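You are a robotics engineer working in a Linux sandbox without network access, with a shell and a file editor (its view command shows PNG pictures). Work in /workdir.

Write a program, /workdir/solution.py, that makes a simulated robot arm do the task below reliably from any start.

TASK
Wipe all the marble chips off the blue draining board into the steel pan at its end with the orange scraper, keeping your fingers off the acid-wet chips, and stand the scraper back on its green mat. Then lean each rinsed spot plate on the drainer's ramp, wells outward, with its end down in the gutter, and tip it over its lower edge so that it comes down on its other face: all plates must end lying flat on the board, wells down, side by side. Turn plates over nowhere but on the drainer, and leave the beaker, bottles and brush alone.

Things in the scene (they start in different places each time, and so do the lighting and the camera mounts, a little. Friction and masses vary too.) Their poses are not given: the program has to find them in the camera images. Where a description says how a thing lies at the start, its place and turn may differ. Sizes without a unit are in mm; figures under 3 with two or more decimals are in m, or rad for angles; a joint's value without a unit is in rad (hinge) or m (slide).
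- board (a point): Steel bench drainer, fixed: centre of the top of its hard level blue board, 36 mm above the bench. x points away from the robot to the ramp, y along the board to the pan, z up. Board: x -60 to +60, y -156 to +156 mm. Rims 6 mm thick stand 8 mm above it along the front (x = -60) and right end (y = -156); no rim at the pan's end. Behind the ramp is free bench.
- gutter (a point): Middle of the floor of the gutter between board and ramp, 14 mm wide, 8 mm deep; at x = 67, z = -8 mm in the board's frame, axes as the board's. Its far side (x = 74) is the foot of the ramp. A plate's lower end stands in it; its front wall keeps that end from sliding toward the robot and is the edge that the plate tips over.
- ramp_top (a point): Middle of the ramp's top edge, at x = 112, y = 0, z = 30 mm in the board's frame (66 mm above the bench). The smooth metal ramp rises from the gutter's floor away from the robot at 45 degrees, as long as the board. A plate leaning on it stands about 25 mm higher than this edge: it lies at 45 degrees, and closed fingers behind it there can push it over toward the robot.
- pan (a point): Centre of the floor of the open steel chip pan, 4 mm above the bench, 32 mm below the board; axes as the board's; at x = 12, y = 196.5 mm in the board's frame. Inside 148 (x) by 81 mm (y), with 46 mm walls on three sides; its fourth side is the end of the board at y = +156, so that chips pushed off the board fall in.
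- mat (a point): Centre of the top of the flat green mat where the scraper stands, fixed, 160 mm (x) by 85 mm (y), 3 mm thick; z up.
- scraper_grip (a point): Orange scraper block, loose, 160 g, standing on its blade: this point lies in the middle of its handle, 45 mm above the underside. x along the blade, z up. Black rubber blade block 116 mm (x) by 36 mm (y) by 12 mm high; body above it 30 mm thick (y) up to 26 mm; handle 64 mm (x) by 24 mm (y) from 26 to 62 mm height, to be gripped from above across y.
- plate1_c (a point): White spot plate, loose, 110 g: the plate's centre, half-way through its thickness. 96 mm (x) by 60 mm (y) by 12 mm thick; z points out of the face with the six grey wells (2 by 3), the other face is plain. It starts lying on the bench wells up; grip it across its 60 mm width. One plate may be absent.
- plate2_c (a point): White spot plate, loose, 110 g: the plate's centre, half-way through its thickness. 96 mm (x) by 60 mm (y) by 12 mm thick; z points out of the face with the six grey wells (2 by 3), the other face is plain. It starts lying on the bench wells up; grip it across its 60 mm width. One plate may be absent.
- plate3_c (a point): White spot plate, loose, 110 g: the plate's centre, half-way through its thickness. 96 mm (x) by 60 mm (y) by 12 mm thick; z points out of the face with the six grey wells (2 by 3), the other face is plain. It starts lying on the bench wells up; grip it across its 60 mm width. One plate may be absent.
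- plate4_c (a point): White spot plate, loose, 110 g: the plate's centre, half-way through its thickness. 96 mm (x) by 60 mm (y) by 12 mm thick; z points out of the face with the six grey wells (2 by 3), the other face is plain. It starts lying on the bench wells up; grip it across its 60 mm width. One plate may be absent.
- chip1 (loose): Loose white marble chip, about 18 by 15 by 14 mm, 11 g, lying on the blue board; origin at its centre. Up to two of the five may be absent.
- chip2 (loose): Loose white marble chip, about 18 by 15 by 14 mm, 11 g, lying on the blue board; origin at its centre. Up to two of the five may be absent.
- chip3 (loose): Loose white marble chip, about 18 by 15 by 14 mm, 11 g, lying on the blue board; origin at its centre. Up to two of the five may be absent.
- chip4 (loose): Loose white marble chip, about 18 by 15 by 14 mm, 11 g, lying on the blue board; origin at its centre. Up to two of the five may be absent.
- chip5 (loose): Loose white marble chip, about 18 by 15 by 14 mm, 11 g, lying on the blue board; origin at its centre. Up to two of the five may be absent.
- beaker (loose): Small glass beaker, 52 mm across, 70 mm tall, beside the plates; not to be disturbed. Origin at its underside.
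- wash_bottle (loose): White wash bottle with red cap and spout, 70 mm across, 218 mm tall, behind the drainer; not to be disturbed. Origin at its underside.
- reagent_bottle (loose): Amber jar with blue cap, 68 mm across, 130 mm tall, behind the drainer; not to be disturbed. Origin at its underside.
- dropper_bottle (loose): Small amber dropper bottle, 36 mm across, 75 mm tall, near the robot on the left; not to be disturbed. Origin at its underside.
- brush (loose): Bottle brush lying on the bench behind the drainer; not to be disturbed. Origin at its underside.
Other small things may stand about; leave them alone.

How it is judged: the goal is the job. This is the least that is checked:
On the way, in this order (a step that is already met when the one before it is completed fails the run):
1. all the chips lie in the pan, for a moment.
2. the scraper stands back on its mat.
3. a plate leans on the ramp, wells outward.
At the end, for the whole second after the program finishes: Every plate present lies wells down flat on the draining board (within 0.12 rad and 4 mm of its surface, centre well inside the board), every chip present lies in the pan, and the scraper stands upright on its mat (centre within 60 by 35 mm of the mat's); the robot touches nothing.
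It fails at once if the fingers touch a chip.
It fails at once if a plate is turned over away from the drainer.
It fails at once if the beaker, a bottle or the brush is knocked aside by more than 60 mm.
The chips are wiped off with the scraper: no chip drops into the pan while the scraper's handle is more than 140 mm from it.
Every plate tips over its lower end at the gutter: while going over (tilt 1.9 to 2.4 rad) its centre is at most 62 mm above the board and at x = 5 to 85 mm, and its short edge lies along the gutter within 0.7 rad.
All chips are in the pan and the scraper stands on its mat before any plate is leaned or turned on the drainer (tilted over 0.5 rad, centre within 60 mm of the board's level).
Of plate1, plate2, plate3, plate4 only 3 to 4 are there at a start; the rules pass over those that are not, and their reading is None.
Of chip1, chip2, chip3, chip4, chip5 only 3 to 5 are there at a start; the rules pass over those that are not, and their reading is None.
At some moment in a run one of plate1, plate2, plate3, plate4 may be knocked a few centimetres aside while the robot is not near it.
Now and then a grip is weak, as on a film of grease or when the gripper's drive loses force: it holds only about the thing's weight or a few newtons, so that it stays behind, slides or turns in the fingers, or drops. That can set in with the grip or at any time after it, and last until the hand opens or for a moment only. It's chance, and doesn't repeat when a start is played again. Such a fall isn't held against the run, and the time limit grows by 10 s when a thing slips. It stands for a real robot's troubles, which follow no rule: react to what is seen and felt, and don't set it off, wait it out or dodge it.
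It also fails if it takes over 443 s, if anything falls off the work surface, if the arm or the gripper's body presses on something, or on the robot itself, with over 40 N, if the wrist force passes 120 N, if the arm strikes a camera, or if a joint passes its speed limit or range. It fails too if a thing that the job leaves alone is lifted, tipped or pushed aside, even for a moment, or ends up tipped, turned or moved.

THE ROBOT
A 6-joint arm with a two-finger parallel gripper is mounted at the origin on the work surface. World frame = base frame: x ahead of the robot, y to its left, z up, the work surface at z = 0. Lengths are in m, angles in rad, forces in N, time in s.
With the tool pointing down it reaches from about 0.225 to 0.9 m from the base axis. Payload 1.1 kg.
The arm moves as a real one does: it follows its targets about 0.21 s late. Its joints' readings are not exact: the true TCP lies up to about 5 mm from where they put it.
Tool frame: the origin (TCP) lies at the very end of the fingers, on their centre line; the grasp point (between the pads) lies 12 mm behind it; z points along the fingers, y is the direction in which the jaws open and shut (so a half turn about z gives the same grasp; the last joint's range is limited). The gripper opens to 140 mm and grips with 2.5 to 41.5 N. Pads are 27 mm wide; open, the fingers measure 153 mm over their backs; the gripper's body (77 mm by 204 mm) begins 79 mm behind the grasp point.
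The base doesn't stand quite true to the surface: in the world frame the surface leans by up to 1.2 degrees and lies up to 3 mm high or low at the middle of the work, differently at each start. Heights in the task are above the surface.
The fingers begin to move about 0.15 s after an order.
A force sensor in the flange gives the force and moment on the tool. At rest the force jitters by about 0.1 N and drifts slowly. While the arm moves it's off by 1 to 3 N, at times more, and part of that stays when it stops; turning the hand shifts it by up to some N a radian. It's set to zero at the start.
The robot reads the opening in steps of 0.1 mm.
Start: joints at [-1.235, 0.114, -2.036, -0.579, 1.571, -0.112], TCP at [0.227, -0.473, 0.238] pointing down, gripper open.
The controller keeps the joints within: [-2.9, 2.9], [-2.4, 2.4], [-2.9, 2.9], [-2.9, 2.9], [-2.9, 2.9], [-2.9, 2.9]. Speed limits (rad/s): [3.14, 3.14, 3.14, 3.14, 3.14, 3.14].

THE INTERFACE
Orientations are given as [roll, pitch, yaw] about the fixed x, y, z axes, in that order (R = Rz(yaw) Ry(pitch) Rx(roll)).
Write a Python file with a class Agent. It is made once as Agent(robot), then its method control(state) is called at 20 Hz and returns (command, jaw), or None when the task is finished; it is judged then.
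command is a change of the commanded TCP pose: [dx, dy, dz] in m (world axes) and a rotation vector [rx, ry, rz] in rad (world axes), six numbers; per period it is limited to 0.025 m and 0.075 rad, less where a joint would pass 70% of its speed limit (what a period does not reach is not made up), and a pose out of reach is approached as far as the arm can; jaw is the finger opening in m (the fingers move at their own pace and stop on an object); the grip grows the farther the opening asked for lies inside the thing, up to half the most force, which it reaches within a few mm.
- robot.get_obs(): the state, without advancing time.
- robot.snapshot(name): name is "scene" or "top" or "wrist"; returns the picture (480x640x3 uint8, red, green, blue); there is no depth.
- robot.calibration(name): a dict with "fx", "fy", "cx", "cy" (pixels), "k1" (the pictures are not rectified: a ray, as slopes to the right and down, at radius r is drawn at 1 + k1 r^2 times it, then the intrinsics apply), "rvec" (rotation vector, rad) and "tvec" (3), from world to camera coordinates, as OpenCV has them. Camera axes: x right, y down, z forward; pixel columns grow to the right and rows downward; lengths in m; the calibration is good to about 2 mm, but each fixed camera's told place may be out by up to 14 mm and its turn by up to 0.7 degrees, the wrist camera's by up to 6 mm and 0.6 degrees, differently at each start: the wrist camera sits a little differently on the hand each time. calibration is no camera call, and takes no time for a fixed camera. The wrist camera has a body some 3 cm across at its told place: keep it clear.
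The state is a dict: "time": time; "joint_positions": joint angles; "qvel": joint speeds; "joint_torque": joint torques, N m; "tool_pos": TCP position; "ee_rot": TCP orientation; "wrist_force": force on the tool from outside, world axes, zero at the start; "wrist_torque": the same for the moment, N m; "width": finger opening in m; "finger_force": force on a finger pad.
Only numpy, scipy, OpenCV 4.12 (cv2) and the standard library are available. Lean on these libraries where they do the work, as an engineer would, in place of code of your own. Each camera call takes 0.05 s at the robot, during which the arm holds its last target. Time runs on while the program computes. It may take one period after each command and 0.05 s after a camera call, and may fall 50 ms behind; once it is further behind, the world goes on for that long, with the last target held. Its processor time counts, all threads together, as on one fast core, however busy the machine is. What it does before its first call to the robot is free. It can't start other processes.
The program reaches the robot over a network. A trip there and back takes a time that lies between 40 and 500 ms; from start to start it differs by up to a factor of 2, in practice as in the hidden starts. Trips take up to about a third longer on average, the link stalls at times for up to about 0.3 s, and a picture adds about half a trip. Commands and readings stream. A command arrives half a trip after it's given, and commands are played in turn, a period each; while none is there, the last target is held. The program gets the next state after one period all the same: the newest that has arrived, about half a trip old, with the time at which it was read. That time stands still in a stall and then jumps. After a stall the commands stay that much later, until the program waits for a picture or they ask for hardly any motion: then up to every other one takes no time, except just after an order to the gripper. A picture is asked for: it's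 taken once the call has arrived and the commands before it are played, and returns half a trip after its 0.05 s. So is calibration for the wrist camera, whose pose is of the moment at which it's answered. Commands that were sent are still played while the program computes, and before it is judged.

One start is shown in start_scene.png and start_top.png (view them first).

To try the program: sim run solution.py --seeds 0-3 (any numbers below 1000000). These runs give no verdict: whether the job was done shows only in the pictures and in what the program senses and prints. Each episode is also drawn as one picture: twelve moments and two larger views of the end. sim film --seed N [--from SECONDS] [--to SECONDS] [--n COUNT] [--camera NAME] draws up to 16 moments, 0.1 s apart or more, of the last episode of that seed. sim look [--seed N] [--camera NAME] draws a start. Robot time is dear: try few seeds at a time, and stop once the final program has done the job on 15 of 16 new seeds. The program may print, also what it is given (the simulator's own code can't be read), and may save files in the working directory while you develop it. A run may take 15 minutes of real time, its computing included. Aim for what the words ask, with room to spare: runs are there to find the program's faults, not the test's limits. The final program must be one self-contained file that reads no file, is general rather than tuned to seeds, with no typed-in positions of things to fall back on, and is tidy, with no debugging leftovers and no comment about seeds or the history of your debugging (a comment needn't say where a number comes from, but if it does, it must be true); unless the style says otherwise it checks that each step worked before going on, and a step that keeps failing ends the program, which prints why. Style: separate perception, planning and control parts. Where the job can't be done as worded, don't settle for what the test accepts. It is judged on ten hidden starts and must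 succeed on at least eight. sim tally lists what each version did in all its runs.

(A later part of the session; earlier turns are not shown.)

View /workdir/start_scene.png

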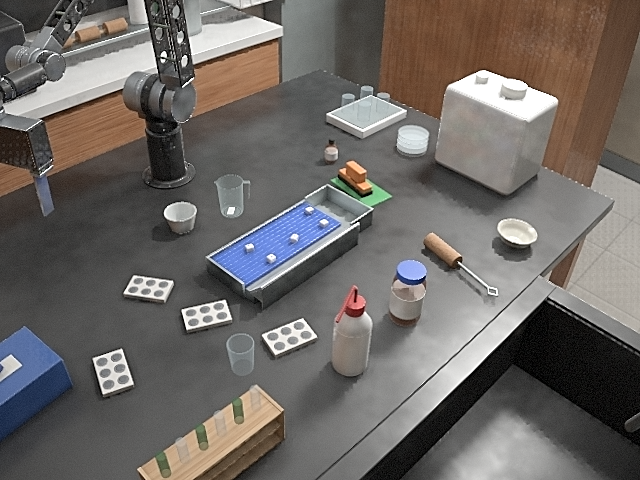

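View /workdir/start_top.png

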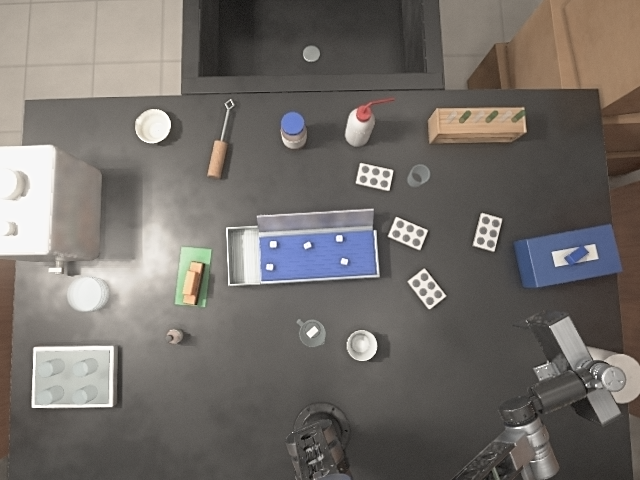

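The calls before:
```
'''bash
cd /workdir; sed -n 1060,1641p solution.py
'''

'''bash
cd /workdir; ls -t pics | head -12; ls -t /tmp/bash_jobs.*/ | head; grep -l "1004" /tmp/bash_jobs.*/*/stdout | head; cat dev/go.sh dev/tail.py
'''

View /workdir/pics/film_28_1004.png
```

```text
        times = np.arange(-4, knots[-1] / PERIOD + 5) * PERIOD
        path = np.array([np.interp(times, knots, column) for column in points.T])
        for _ in range(2):
            path = uniform_filter1d(path, 5, mode="nearest")
        for coords in path.T[1:]:
            if stop is not None and stop():
                return True
            previous, self.pose = self.pose, hand_pose(coords)
            turn = Rotation.from_matrix(self.pose[:3, :3] @ previous[:3, :3].T).as_rotvec()
            yield np.r_[self.pose[:3, 3] - previous[:3, 3], turn], self.jaw
        return False

    def hold(self, reading, tolerance, done, at_least):
        """Hold still until a reading is steady and done(), or has long been steady."""
        start = since = self.state["time"]
        anchor = reading()
        while True:
            yield np.zeros(6), self.jaw
            now = self.state["time"]
            if norm(reading() - anchor) > tolerance:
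                anchor, since = reading(), now
            if now - since > 1.3 or now - start > 6 or (now - start > at_least and now - since > 0.12 and done()):
                return

    def settle(self, free=True):
        """Wait for the arm to catch up; if it is free, take its reading as the commanded pose."""
        def arrived():
            distance, angle = apart(self.measured(), self.pose)
            return distance < (2.5 if free else 6) * MM and angle < 0.015

        yield from self.hold(lambda: apply(self.measured(), (0.1, 0, 0)), 0.2 * MM, arrived, 0.4 if free else 0.8)
        if free:
            self.pose = self.measured()

    def move(self, legs, stop=None, free=True):
        stopped = yield from self.follow(legs, stop)
        yield from self.settle(free)
        return stopped

    def open(self, opening):
        self.jaw = opening
        yield from self.hold(self.width, 0.3 * MM, lambda: abs(self.width() - opening) < 2 * MM, 0.3)

    def grip(self, width):
        """Close on a thing; returns whether something of its width is held."""
        self.jaw = width - SQUEEZE
        yield from self.hold(self.width, 0.3 * MM, lambda: self.width() < width + 3 * MM, 0.5)
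        return abs(self.width() - width) < 4 * MM and not self.weak()

    def weak(self):
        """Whether the fingers press with much less than their full grip."""
        return self.state["finger_force"] < 0.75 * GRIP_FORCE

    def empty(self):
        """Whether the fingers have closed on nothing."""
        return self.width() < self.jaw + SQUEEZE / 2

    def pressed(self, limit):
        """A test for an upward force that has grown by more than limit."""
        rest = self.force()[2]
        return lambda: self.force()[2] - rest > limit

    def touch_down(self, goal):
        """Feel for a surface that should be met at goal; returns the pose at contact, or None."""
        pressed = self.pressed(4.5)
        legs = [(raised(goal, min(self.pose[2, 3] - goal[2, 3], 0.03)), STEADY), (raised(goal, 4 * MM), SLOW / 2)]
        yield from self.move(legs, pressed, free=False)
        if not pressed():
            pressed = self.pressed(3.5)
            yield from self.move([(raised(goal, -5 * MM), CREEP)], pressed, free=False)
        return self.measured() if pressed() else None


class Job:
    """The sequence of the task; every step is checked before the next."""

    def __init__(self, arm):
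        self.arm = arm
        self.board = self.bench = self.planner = None
        self.mat = self.tall = None
        self.lanes = []
        self.rolls = [0.0, 0.33, -0.33]     # ways to look at the board, the one with least glare first
        self.loose = []         # plates last seen with their wells showing
        self.turned = []        # plates lying wells down on the board
        self.vacated = []       # places on the bench that plates have left

    def run(self):
        yield from self.survey()
        yield from self.clear_chips()
        yield from self.turn_plates()

    def report(self, message):
        print(f"{self.arm.state['time']:6.1f} s  {message}")

    def travel(self, goal, then=()):
        """Take the empty hand to a pose by a clear route, and on through some more legs."""
        poses = self.planner.route(self.arm.pose, goal, max(self.arm.jaw, self.arm.width()))
        yield from self.arm.move([(pose, FAST) for pose in poses] + list(then))

    def look_at(self, point, yaw, distance, tilt=0.15, roll=0.0):
        self.arm.jaw = JAW_MAX
        yield from self.travel(self.planner.viewpoint(point, self.arm.mount, yaw, distance, tilt, roll))
        return self.arm.picture()

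    def look_at_board(self, roll):
        return (yield from self.look_at(apply(self.board, (0.04, 0, 0)), heading(self.board), 0.38, 0.3, roll))

    def hover(self, transfer):
        self.arm.jaw = transfer.opening
        distance, angle = apart(self.arm.pose, transfer.above)
        if distance > 0.012 or angle > 0.06:
            yield from self.travel(transfer.above)

    def descend(self, transfer):
        """Bring the open fingers round a thing, backing off a little if they meet the surface."""
        arm = self.arm
        yield from self.hover(transfer)
        pressed = arm.pressed(8)
        close = short_of(transfer.pick, transfer.above, 16 * MM)
        yield from arm.move([(transfer.above, STEADY), (close, BRISK), (transfer.pick, SLOW)], free=False)
        if pressed():
            yield from arm.move([(raised(arm.measured(), 1.5 * MM), SLOW)])

    # ---- survey ----

    def survey(self):
        """Find the drainer and the mat, and calibrate the cameras on the board."""
        arm = self.arm
        top, scene = arm.picture("top"), arm.picture("scene")
        board = find_board(top)
        bench = bench_frame(board)
        bottles = self.find_bottles(top, scene, bench)
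        self.planner = Planner(board, bench, apply(bench, bottle_points(*bottles)), ROUGH_MARGIN)
        views = []
        for y, yaw, tilt, distance in CALIBRATION_VIEWS:
            views.append((yield from self.look_at(apply(board, (0, y, 0)), heading(board) + yaw, distance, tilt)))
        arm.mount, self.board = calibrate_wrist(views, arm.mount, board)
        self.bench = bench_frame(self.board)
        for name, view in (("top", top), ("scene", scene)):
            try:
                view.pose = arm.fixed[name] = register_fixed(view, self.board)
            except Failure:
                self.report(f"the {name} camera keeps its told pose")
        self.mat = find_mat([top, scene], self.bench)
        yield from self.map_obstacles(top, scene)

    def map_obstacles(self, top, scene):
        """Place the tall things, the bottles by a closer look, and lay out the plates' lanes among them."""
        wash_bottle, jar = self.find_bottles(top, scene, self.bench)
        clutter = find_clutter(top, self.bench, self.board)
        self.planner = Planner(self.board, self.bench, apply(self.bench, bottle_points(wash_bottle, jar)))
        between = apply(self.bench, (*(2 * wash_bottle[0] + jar) / 3, CAP_HEIGHT))
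        view = yield from self.look_at(between, 0.0, max(0.28, 1.1 * norm(wash_bottle[0] - jar)), 0.3)
        wash_bottle = find_wash_bottle(view, self.bench, wash_bottle[0]) or wash_bottle
        closer = find_jar(view, self.bench)
        if closer is not None and norm(closer - jar) < 0.025:
            jar = closer
        self.tall = np.vstack([apply(self.bench, bottle_points(wash_bottle, jar)), clutter])
        self.planner = Planner(self.board, self.bench, self.tall)
        self.lanes = self.planner.lanes()

    @staticmethod
    def find_bottles(top, scene, bench):
        wash_bottle = find_wash_bottle(top, bench) or find_wash_bottle(scene, bench)
        jars = [jar for jar in (find_jar(top, bench), find_jar(scene, bench)) if jar is not None]
        if wash_bottle is None or not jars:
            raise Failure("the bottles that must be avoided are not to be seen")
        return wash_bottle, jars[0]

    # ---- chips ----

    def clear_chips(self):
        """Wipe until the board is clear and the scraper stands on its mat."""
        chips = yield from self.count_chips()
        scraper = home = yield from self.locate_scraper(self.mat)
        for _ in range(7):
            wiping = bool(chips)
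            self.planner.avoid(chips=chips)
            if scraper[2, 2] < 0.8:
                left_at = yield from self.stand_scraper(scraper, home)
            elif (yield from self.take_scraper(scraper)):
                self.report(f"wiping {len(chips)} chips" if wiping else "taking the scraper to its mat")
                left_at = yield from self.use_scraper(home, chips)
            else:
                wiping, left_at = False, scraper
            scraper = yield from self.locate_scraper(left_at)
            at_home = apart(scraper, home)[0] < 0.012 and scraper[2, 2] > 0.99
            if at_home:
                self.spot_loose_plates()
            if wiping:
                chips = yield from self.count_chips()
            if at_home and not chips:
                return self.report("the chips are in the pan and the scraper is on its mat")
        raise Failure("wiping the board keeps failing")

    def count_chips(self):
        """The chips left on the drainer; anything doubtful is looked at from three sides."""
        glare, sightings = {}, []
        for roll in self.rolls:
            view = yield from self.look_at_board(roll)
            glare[roll] = glare_on_board(view, self.board)
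            sightings.append(find_chips(view, self.board))
            if len(sightings) == 1 and not sightings[0] and glare[roll] < 0.004:
                return []
        self.rolls.sort(key=lambda roll: round(glare[roll] / 0.01))
        return agreed_chips(sightings)

    def locate_scraper(self, near):
        """The scraper's pose, looked for about a given place."""
        x, y, _ = apply(inv(self.bench), near[:3, 3])
        middle = apply(self.bench, (x, y, 0.04))
        views = []
        for yaw, tilt, distance in ((0.0, 0.1, 0.31), (1.0, 0.55, 0.33), (-0.4, 0.55, 0.33), (0.6, 0.1, 0.36)):
            views.append((yield from self.look_at(middle - (0, 0.03, 0), heading(self.board) + yaw, distance, tilt)))
            scraper = find_scraper(views, middle, self.bench)
            if scraper is not None:
                return scraper
            seen = scraper_middle(views[-1], middle)
            middle = middle if seen is None else seen
        raise Failure("the scraper is not to be found")

    def aloft(self, hand):
        """A hand pose raised so that the scraper in it passes over the small things."""
        return raised(hand, max(0.12 - apply(inv(self.bench), hand[:3, 3])[2], 0.02))

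    def take_scraper(self, scraper):
        """Grip the scraper's handle from above; returns whether it is held."""
        pick = scraper @ SCRAPER_GRASP
        self.arm.jaw = HANDLE_OPENING
        yield from self.travel(self.aloft(pick), then=[(pick, STEADY)])
        if (yield from self.arm.grip(HANDLE_WIDTH)):
            return True
        self.report("the grip on the scraper is weak")
        yield from self.release_scraper()
        return False

    def stand_scraper(self, scraper, home):
        """Stand a fallen scraper on its mat; returns the place where it was left or lost."""
        arm = self.arm
        clearance, transfer = self.planner.stand_up(scraper, home)
        if clearance < 0:
            raise Failure("the scraper has fallen where the hand cannot take it")
        self.report("standing the fallen scraper up")
        yield from self.descend(transfer)
        left_at = scraper
        if (yield from arm.grip(transfer.width)):
            route = self.planner.route(transfer.above, transfer.before, transfer.width)
            yield from arm.move([(pose, BRISK) for pose in [transfer.above] + route], arm.empty)
            left_at = arm.held_at if arm.empty() else home
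            if not arm.empty():
                yield from arm.touch_down(transfer.place)
        yield from arm.open(transfer.opening)
        yield from arm.follow([(raised(arm.pose, 0.1), STEADY)])
        return left_at

    def release_scraper(self):
        yield from self.arm.follow([(self.arm.measured(), SLOW)])
        yield from self.arm.open(HANDLE_OPENING)
        yield from self.arm.follow([(raised(self.aloft(self.arm.pose), 0.02), BRISK)])

    def use_scraper(self, home, chips):
        """Wipe any chips off and stand the scraper at home; returns the place where it was left or lost."""
        arm = self.arm
        place = home @ SCRAPER_GRASP
        if chips:
            yield from self.wipe(chips)
        if not arm.empty():
            legs = [(self.aloft(arm.pose), BRISK), (self.aloft(place), FAST), (raised(place, 0.035), STEADY)]
            yield from arm.move(legs, arm.empty)
        if arm.empty():
            self.report("the scraper has slipped out")
            home = arm.held_at
        else:
            yield from arm.touch_down(place)
        yield from self.release_scraper()
        return home

    def wipe(self, chips):
        """Carry the scraper behind the last chip and sweep the board into the pan."""
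        arm = self.arm
        x = np.clip(max(chip[0] for chip in chips) - 50 * MM, 6 * MM, 18 * MM)
        half = BLADE[1, 1]
        clear_of_rim = -BOARD_Y + half + 4 * MM
        behind_chips = min(chip[1] for chip in chips) - CHIP_RADIUS - half - 4 * MM
        strokes = [(clear_of_rim, 0.0, BOARD_Y - half + 7 * MM)]
        if behind_chips < clear_of_rim:     # no room for the blade: begin with it on top of the rim
            strokes.insert(0, (np.clip(behind_chips, -BOARD_Y - half - 3 * MM, -BOARD_Y + half - 4 * MM),
                               RIM_HEIGHT, clear_of_rim))

        def over(y, height):
            return self.board @ frame(x, y, height) @ SCRAPER_GRASP

        legs = [(self.aloft(arm.pose), BRISK)]
        if (inv(self.board) @ arm.pose)[1, 3] > BOARD_Y:
            legs += [(over(0.19, 0.052), FAST), (over(0.12, 0.028), FAST)]
        yield from arm.move(legs + [(over(strokes[0][0], 0.028), FAST)], arm.empty)
        if arm.empty():
            return
        for begin, level, end in strokes:
            contact = yield from arm.touch_down(over(begin, level))
            if contact is not None:
                felt = (inv(self.board) @ contact @ inv(SCRAPER_GRASP))[2, 3]
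                if felt > level + 7 * MM:
                    return self.report("the scraper has slid in the fingers")
                level = felt
            yield from arm.move([(over(begin, level + 1.5 * MM), SLOW)])
            rest = arm.force()
            if (yield from arm.move([(over(end, level + 1.5 * MM), 0.06)],
                                    lambda: arm.empty() or norm(arm.force() - rest) > 25)):
                return self.report("the wipe was cut short")

    # ---- plates ----

    def note_plates(self, plates):
        """Record newly seen plates in place of the older sightings nearest to them."""
        for plate in plates:
            self.loose = [p for p in self.loose if apart(p, plate)[0] > 0.055]
        self.loose += plates

    def spot_loose_plates(self):
        """Find the plates on the bench, and the glassware among them, with the fixed cameras."""
        scene, top = self.arm.picture("scene"), self.arm.picture("top")
        self.loose = []
        for view in (scene, top):
            self.note_plates([p for p in spot_plates(view, self.bench) if self.on_board(p) is None])
        glass = []
        for axis in find_brims(top, self.bench):
            brim = self.bench @ frame(*axis)
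            known = self.on_board(brim) is not None or norm(self.tall - brim[:3, 3], axis=1).min() < BEAKER_RADIUS
            if not known and 0.065 < min((apart(brim, p)[0] for p in self.loose), default=1) < 0.2:
                glass.append(apply(self.bench, cylinder(axis, BEAKER_RADIUS, 0, BEAKER_HEIGHT - TALL_MARGIN)))
        self.planner.tall = np.vstack([self.tall] + glass)

    def forget(self, plate):
        self.loose = [p for p in self.loose if p is not plate]

    def obstacles_but(self, plate):
        self.planner.avoid([p for p in self.loose + self.turned if p is not plate])

    def on_board(self, plate):
        """A plate's pose in the board's frame if it is over the drainer, else None."""
        local = inv(self.board) @ plate
        return local if -0.07 < local[0, 3] < 0.13 and abs(local[1, 3]) < 0.17 else None

    def leans(self, plate):
        """Whether a plate stands in the gutter, square enough to be tipped."""
        local = self.on_board(plate)
        return (local is not None and 0.055 < local[0, 3] < 0.108 and 0.015 < local[2, 3] < 0.05
                and local[0, 2] < -0.55 and abs(local[1, 1]) > 0.97)

    def inspect_board(self):
        """Update what is known of the plates on the drainer, trying other sides if one is missed."""
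        self.obstacles_but(None)
        expected = len(self.turned) + sum(self.on_board(p) is not None for p in self.loose)
        results = []
        for roll in self.rolls:
            view = yield from self.look_at_board(roll)
            showing = [p for p in find_plates(view, self.bench) if self.on_board(p) is not None]
            turned = [p for p in find_turned_plates(view, self.board)
                      if all(apart(p, other)[0] > 0.03 for other in showing)]
            results.append((showing, turned))
            if len(showing) + len(turned) >= expected:
                break
        showing, self.turned = max(results, key=lambda result: len(result[0]) + len(result[1]))
        self.loose = [p for p in self.loose if self.on_board(p) is None] + showing

    def lane_of(self, plate):
        y = (inv(self.board) @ plate)[1, 3]
        return min(self.lanes, key=lambda lane: abs(lane[0] - y))

    def well_laid(self, plate):
        """Whether a turned plate lies square on the board, within its lane."""
        local = inv(self.board) @ plate
        sides = apply(local, corners(PLATE))[:, 1]
        return (-8 * MM < local[0, 3] < 33 * MM and sides.min() > -BOARD_Y - MM
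                and abs(sides - self.lane_of(plate)[0]).max() < PLATE_WIDTH / 2 + 9 * MM)

    def ready_to_tip(self):
        """Hand poses to tip a leaning plate that has room behind it and an empty lane before it, or None."""
        for plate in filter(self.leans, self.loose):
            lane = self.lane_of(plate)
            if lane in map(self.lane_of, self.turned) or abs((inv(self.board) @ plate)[1, 3] - lane[0]) > 8 * MM:
                continue
            self.obstacles_but(plate)
            clearance, poses = self.planner.tip(plate)
            if clearance > TIGHTEST:
                return poses
            self.lanes[self.lanes.index(lane)] = (lane[0], False)
        return None

    def turn_plates(self):
        """Look, and do the most urgent thing, until all plates lie turned on the board."""
        count, tidied = max(len(self.loose), 3), False
        self.report(f"{len(self.loose)} plates on the bench")
        for _ in range(26):
            yield from self.inspect_board()
            tipping = self.ready_to_tip()
            astray = [plate for plate in self.turned if not self.well_laid(plate)]
            if tipping is not None:
                yield from self.tip_over(tipping)
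            elif astray:
                yield from self.shift(astray[0], self.lane_of(astray[0])[0])
            elif self.loose:
                yield from self.start_next_plate()
            elif not tidied:
                yield from self.search_bench()
                tidied = not self.loose
                if tidied:
                    yield from self.nudge_plates()
            elif len(self.turned) < count:
                raise Failure("a plate is missing")
            else:
                return self.report(f"all {len(self.turned)} plates lie wells down on the board")
        raise Failure("turning the plates keeps failing")

    def start_next_plate(self):
        """Fetch a plate; but first, if it is needed, clear a lane in which plates can be tipped."""
        taken = [self.lane_of(plate) for plate in self.turned]
        usable = [y for y, free in self.lanes if free and (y, free) not in taken]
        blocked = [y for y, free in self.lanes if not free and (y, free) not in taken]
        movable = [plate for plate in self.turned if self.lane_of(plate)[1]]
        if blocked and movable and len(usable) < len(self.loose):
            yield from self.shift(*min(itertools.product(movable, blocked),
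                                       key=lambda pair: abs(self.lane_of(pair[0])[0] - pair[1])))
        elif usable:
            yield from self.fetch(usable[0])
        else:
            raise Failure("there is no room left on the board")

    def search_bench(self):
        """Take the arm out of the fixed cameras' way and look for plates left on the bench."""
        yield from self.look_at(apply(self.board, (0, 0.2, 0)), heading(self.board), 0.36)
        self.spot_loose_plates()

    def sight(self, view, plate):
        """The plate as a new view shows it, or None if it does not."""
        plates = find_plates(view, self.bench)
        nearest = min(plates, key=lambda p: apart(p, plate)[0], default=None)
        found = nearest is not None and apart(nearest, plate)[0] < 0.06
        if found:
            self.forget(plate)
        self.note_plates(plates)
        return nearest if found else None

    def plan_fetch(self, plate, lane):
        """A transfer to the ramp, or failing that to a place where the plate can be gripped for one."""
        self.obstacles_but(plate)
        plan = self.planner.lean(plate, lane)
        if plan[0] < 0:
            staged = self.planner.put(plate, self.planner.staging_spots(self.vacated, lane))
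            plan = max(plan, staged, key=lambda option: option[0])
        return plan[1] if plan[0] > TIGHTEST else None

    def fetch(self, lane):
        """Bring the handiest loose plate to the ramp."""
        def hardness(plate):
            self.obstacles_but(plate)
            return (self.on_board(plate) is None, self.planner.lean(plate, lane)[0] < 0, apart(plate, self.board)[0])

        plate = min(self.loose, key=hardness)
        for _ in range(4):
            transfer = self.plan_fetch(plate, lane)
            seen = None
            if transfer is not None:
                yield from self.hover(transfer)
                seen = self.sight(self.arm.picture(), plate)
            for tilt, roll, distance in ((0.3, 0.0, 0.33), (0.1, 0.4, 0.33), (0.1, -0.4, 0.4)):
                if seen is None:
                    bearing = np.arctan2(plate[1, 3], plate[0, 3])
                    seen = self.sight((yield from self.look_at(plate[:3, 3], bearing, distance, tilt, roll)), plate)
            if seen is None:
                self.report("a plate is not where it was")
                return self.forget(plate)
            stayed, plate = apart(seen, plate)[0] < 0.02, seen
            transfer = self.plan_fetch(plate, lane)
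            if transfer is not None and stayed:
                return (yield from self.carry(plate, transfer))
        raise Failure("a plate lies where the hand cannot grip it safely")

    def shift(self, plate, lane):
        """Move a turned plate to a lane."""
        self.obstacles_but(plate)
        clearance, transfer = self.planner.put(plate, [self.planner.lying(lane)])
        if clearance < 0:
            raise Failure("a turned plate cannot be moved to its place")
        self.report("moving a turned plate to its place")
        yield from self.carry(plate, transfer, wells_up=False)

    def carry(self, plate, transfer, wells_up=True):
        """Grip a plate, carry it and let it go; if it slips, look for it."""
        arm = self.arm
        load = inv(transfer.place) @ transfer.target
        yield from self.descend(transfer)
        self.forget(plate)
        arrived = False
        if (yield from arm.grip(transfer.width)):
            route = self.planner.route(transfer.above, transfer.before, transfer.width, load)
            legs = [(transfer.above, BRISK)] + [(pose, FAST) for pose in route]
            if transfer.near is not None:
                legs.append((transfer.near, STEADY))
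            yield from arm.move(legs, arm.empty)
            if not arm.empty():
                arrived = yield from self.set_down(transfer, load)
        if arrived:
            if self.on_board(plate) is None:
                self.vacated.append(plate)
            if wells_up:
                self.loose.append(transfer.target)
            return
        self.report("a plate has slipped" if arm.empty() else "the grip on a plate is weak")
        lost = arm.held_at
        yield from arm.open(transfer.opening)
        yield from arm.move([(raised(arm.pose, max(transfer.above[2, 3] - arm.pose[2, 3], 0)), STEADY)])
        if wells_up:
            x, y, _ = apply(inv(self.bench), lost[:3, 3])
            view = yield from self.look_at(apply(self.bench, (x, y, 0)), np.arctan2(y, x), 0.4)
            self.note_plates(find_plates(view, self.bench))

    def set_down(self, transfer, load):
        """Put the held plate at its target, allowing for how it sits in the fingers; False if it fell."""
        arm = self.arm
        place = transfer.place
        if transfer.near is not None:
            view = arm.picture()
            for plate in find_plates(view, view.hand @ load):
                seen = min((inv(view.hand) @ p for p in (plate, plate @ HALF_TURN)), key=lambda p: apart(p, load)[1])
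                corrected = transfer.target @ inv(seen)
                if apart(seen, load)[0] < 0.03 and self.planner.clearance(corrected, transfer.width) >= TIGHTEST:
                    place = corrected
        back = arm.pose
        close = short_of(place, back, 12 * MM)
        pressed = arm.pressed(8)
        yield from arm.move([(close, STEADY), (place, SLOW * 0.7)], lambda: pressed() or arm.empty(), free=False)
        if arm.empty():
            return False
        if pressed():
            yield from arm.move([(raised(arm.measured(), MM), SLOW)])
        yield from arm.open(min(transfer.opening, transfer.width + 16 * MM))
        yield from arm.follow([(back, STEADY), (transfer.before, FAST)])
        return True

    def tip_over(self, poses):
        """Push a leaning plate's upper end toward the robot until it falls on its face."""
        self.report("tipping a plate")
        self.obstacles_but(None)
        yield from self.travel(poses[0])
        rest = self.arm.force()
        legs = [(poses[1], STEADY * 0.6)] + [(pose, SLOW * 1.5) for pose in poses[2:]]
        if (yield from self.arm.follow(legs, lambda: norm(self.arm.force() - rest) > 12)):
            self.report("the plate would not tip")
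            yield from self.arm.settle(free=False)
            yield from self.arm.follow([(self.arm.measured(), SLOW)])
        yield from self.arm.follow([(raised(self.arm.pose, 0.045), BRISK)])

    def nudge_plates(self):
        """Push the plates that overhang the gutter fully onto the board."""
        for plate in sorted(self.turned, key=self.lane_of):
            self.obstacles_but(plate)
            clearance, poses = self.planner.nudge(plate)
            if clearance < 0 or (inv(self.board) @ plate)[0, 3] + PLATE_LENGTH / 2 < BOARD_X + 5 * MM:
                continue
            self.report("nudging a plate off the gutter")
            self.arm.jaw = NUDGE_OPENING
            yield from self.travel(poses[0])
            yield from self.arm.move([(poses[1], SLOW)], free=False)
            yield from self.arm.move([(poses[2], SLOW)], free=False)
            yield from self.arm.follow([(poses[3], STEADY)])


class Agent:
    def __init__(self, robot):
        self.arm = Arm(robot)
        self.job = Job(self.arm)
        self.steps = self.job.run()

    def control(self, state):
        self.arm.update(state)
        try:
            return next(self.steps, None)
        except Failure as reason:
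            self.job.report(f"stopping: {reason}")
            return None
```

```text
film_28_1007.png
film_28_1006.png
film_28_1005.png
film_28_1004.png
film_28_1003.png
film_28_1002.png
film_28_1001.png
film_28_1000.png
part_0_21.png
film_18_21.png
film_19_17.png
film_20_35.png
6faa2f38471f
/tmp/bash_jobs.1000/6faa2f38471f/stdout
cd /workdir; cat solution.py dev/tail.py $2 > dev/dbg.py; sim run dev/dbg.py --seeds $1


import pickle, traceback, time as _t
np.set_printoptions(precision=1,suppress=True,linewidth=200)
def six(T): return np.r_[T[:3,3]*1000,np.degrees(Rotation.from_matrix(T[:3,:3]).as_euler('xyz'))]
_Agent=Agent; _pic=Arm.picture; SHOTS=[]; LOG=[]
def picture(self,name='wrist'):
    v=_pic(self,name); SHOTS.append((name,self.state['time'],v.image,v.lens,v.pose,v.hand,v.opening)); return v
Arm.picture=picture
def spy(cls,name,after):
    f=getattr(cls,name)
    def g(self,*a,**k):
        r=yield from f(self,*a,**k); m=after(self,r,*a)
        if m: print('   %.1f #%d %s'%((self.arm if cls is Job else self).state['time'],len(SHOTS)-1,m))
        return r
    setattr(cls,name,g)
spy(Job,'survey',lambda s,r:'board %s mount %s lanes %s'%(six(s.board),six(inv(M0[0])@s.arm.mount),[(round(float(y)*1000),bool(f)) for y,f in s.lanes]))
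spy(Job,'inspect_board',lambda s,r:'loose %s turned %s'%([six(inv(s.board)@p) for p in s.loose if s.on_board(p) is not None],[six(inv(s.board)@p)[[0,1,5]] for p in s.turned]))
spy(Job,'locate_scraper',lambda s,r,*a:'scraper %s'%six(inv(s.bench)@r))
spy(Arm,'touch_down',lambda s,r,*a:'touch %s'%(None if r is None else six(inv(J[0].board)@r)[:3]))
spy(Arm,'grip',lambda s,r,*a:'grip %.1f F %.1f at %s'%(s.state['width']*1000,s.state['finger_force'],six(inv(J[0].bench)@s.measured()@DOWN)))
spy(Job,'count_chips',lambda s,r:'chips %s rolls %s'%([(c[:2]*1000).round() for c in r],s.rolls))
M0=[];J=[]
class Agent(_Agent):
    def __init__(s,robot):
        super().__init__(robot); M0.append(s.arm.mount); J.append(s.job)
    def control(s,st):
        try: c=super().control(st)
        except Exception: print(traceback.format_exc()); c=None
        LOG.append((st,s.arm.pose,s.arm.jaw))
        if c is None or st['time']>440:
            tag='%04d'%(abs(s.arm.lenses['top']['tvec'][1]*1e7)%10000); print('tag',tag)
            pickle.dump(dict(shots=SHOTS,log=LOG,board=s.job.board,mount=s.arm.mount,m0=M0[0],tall=s.job.planner and s.job.planner.tall),open('dev/d/r%s.pkl'%tag,'wb')); return None
        return c
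```

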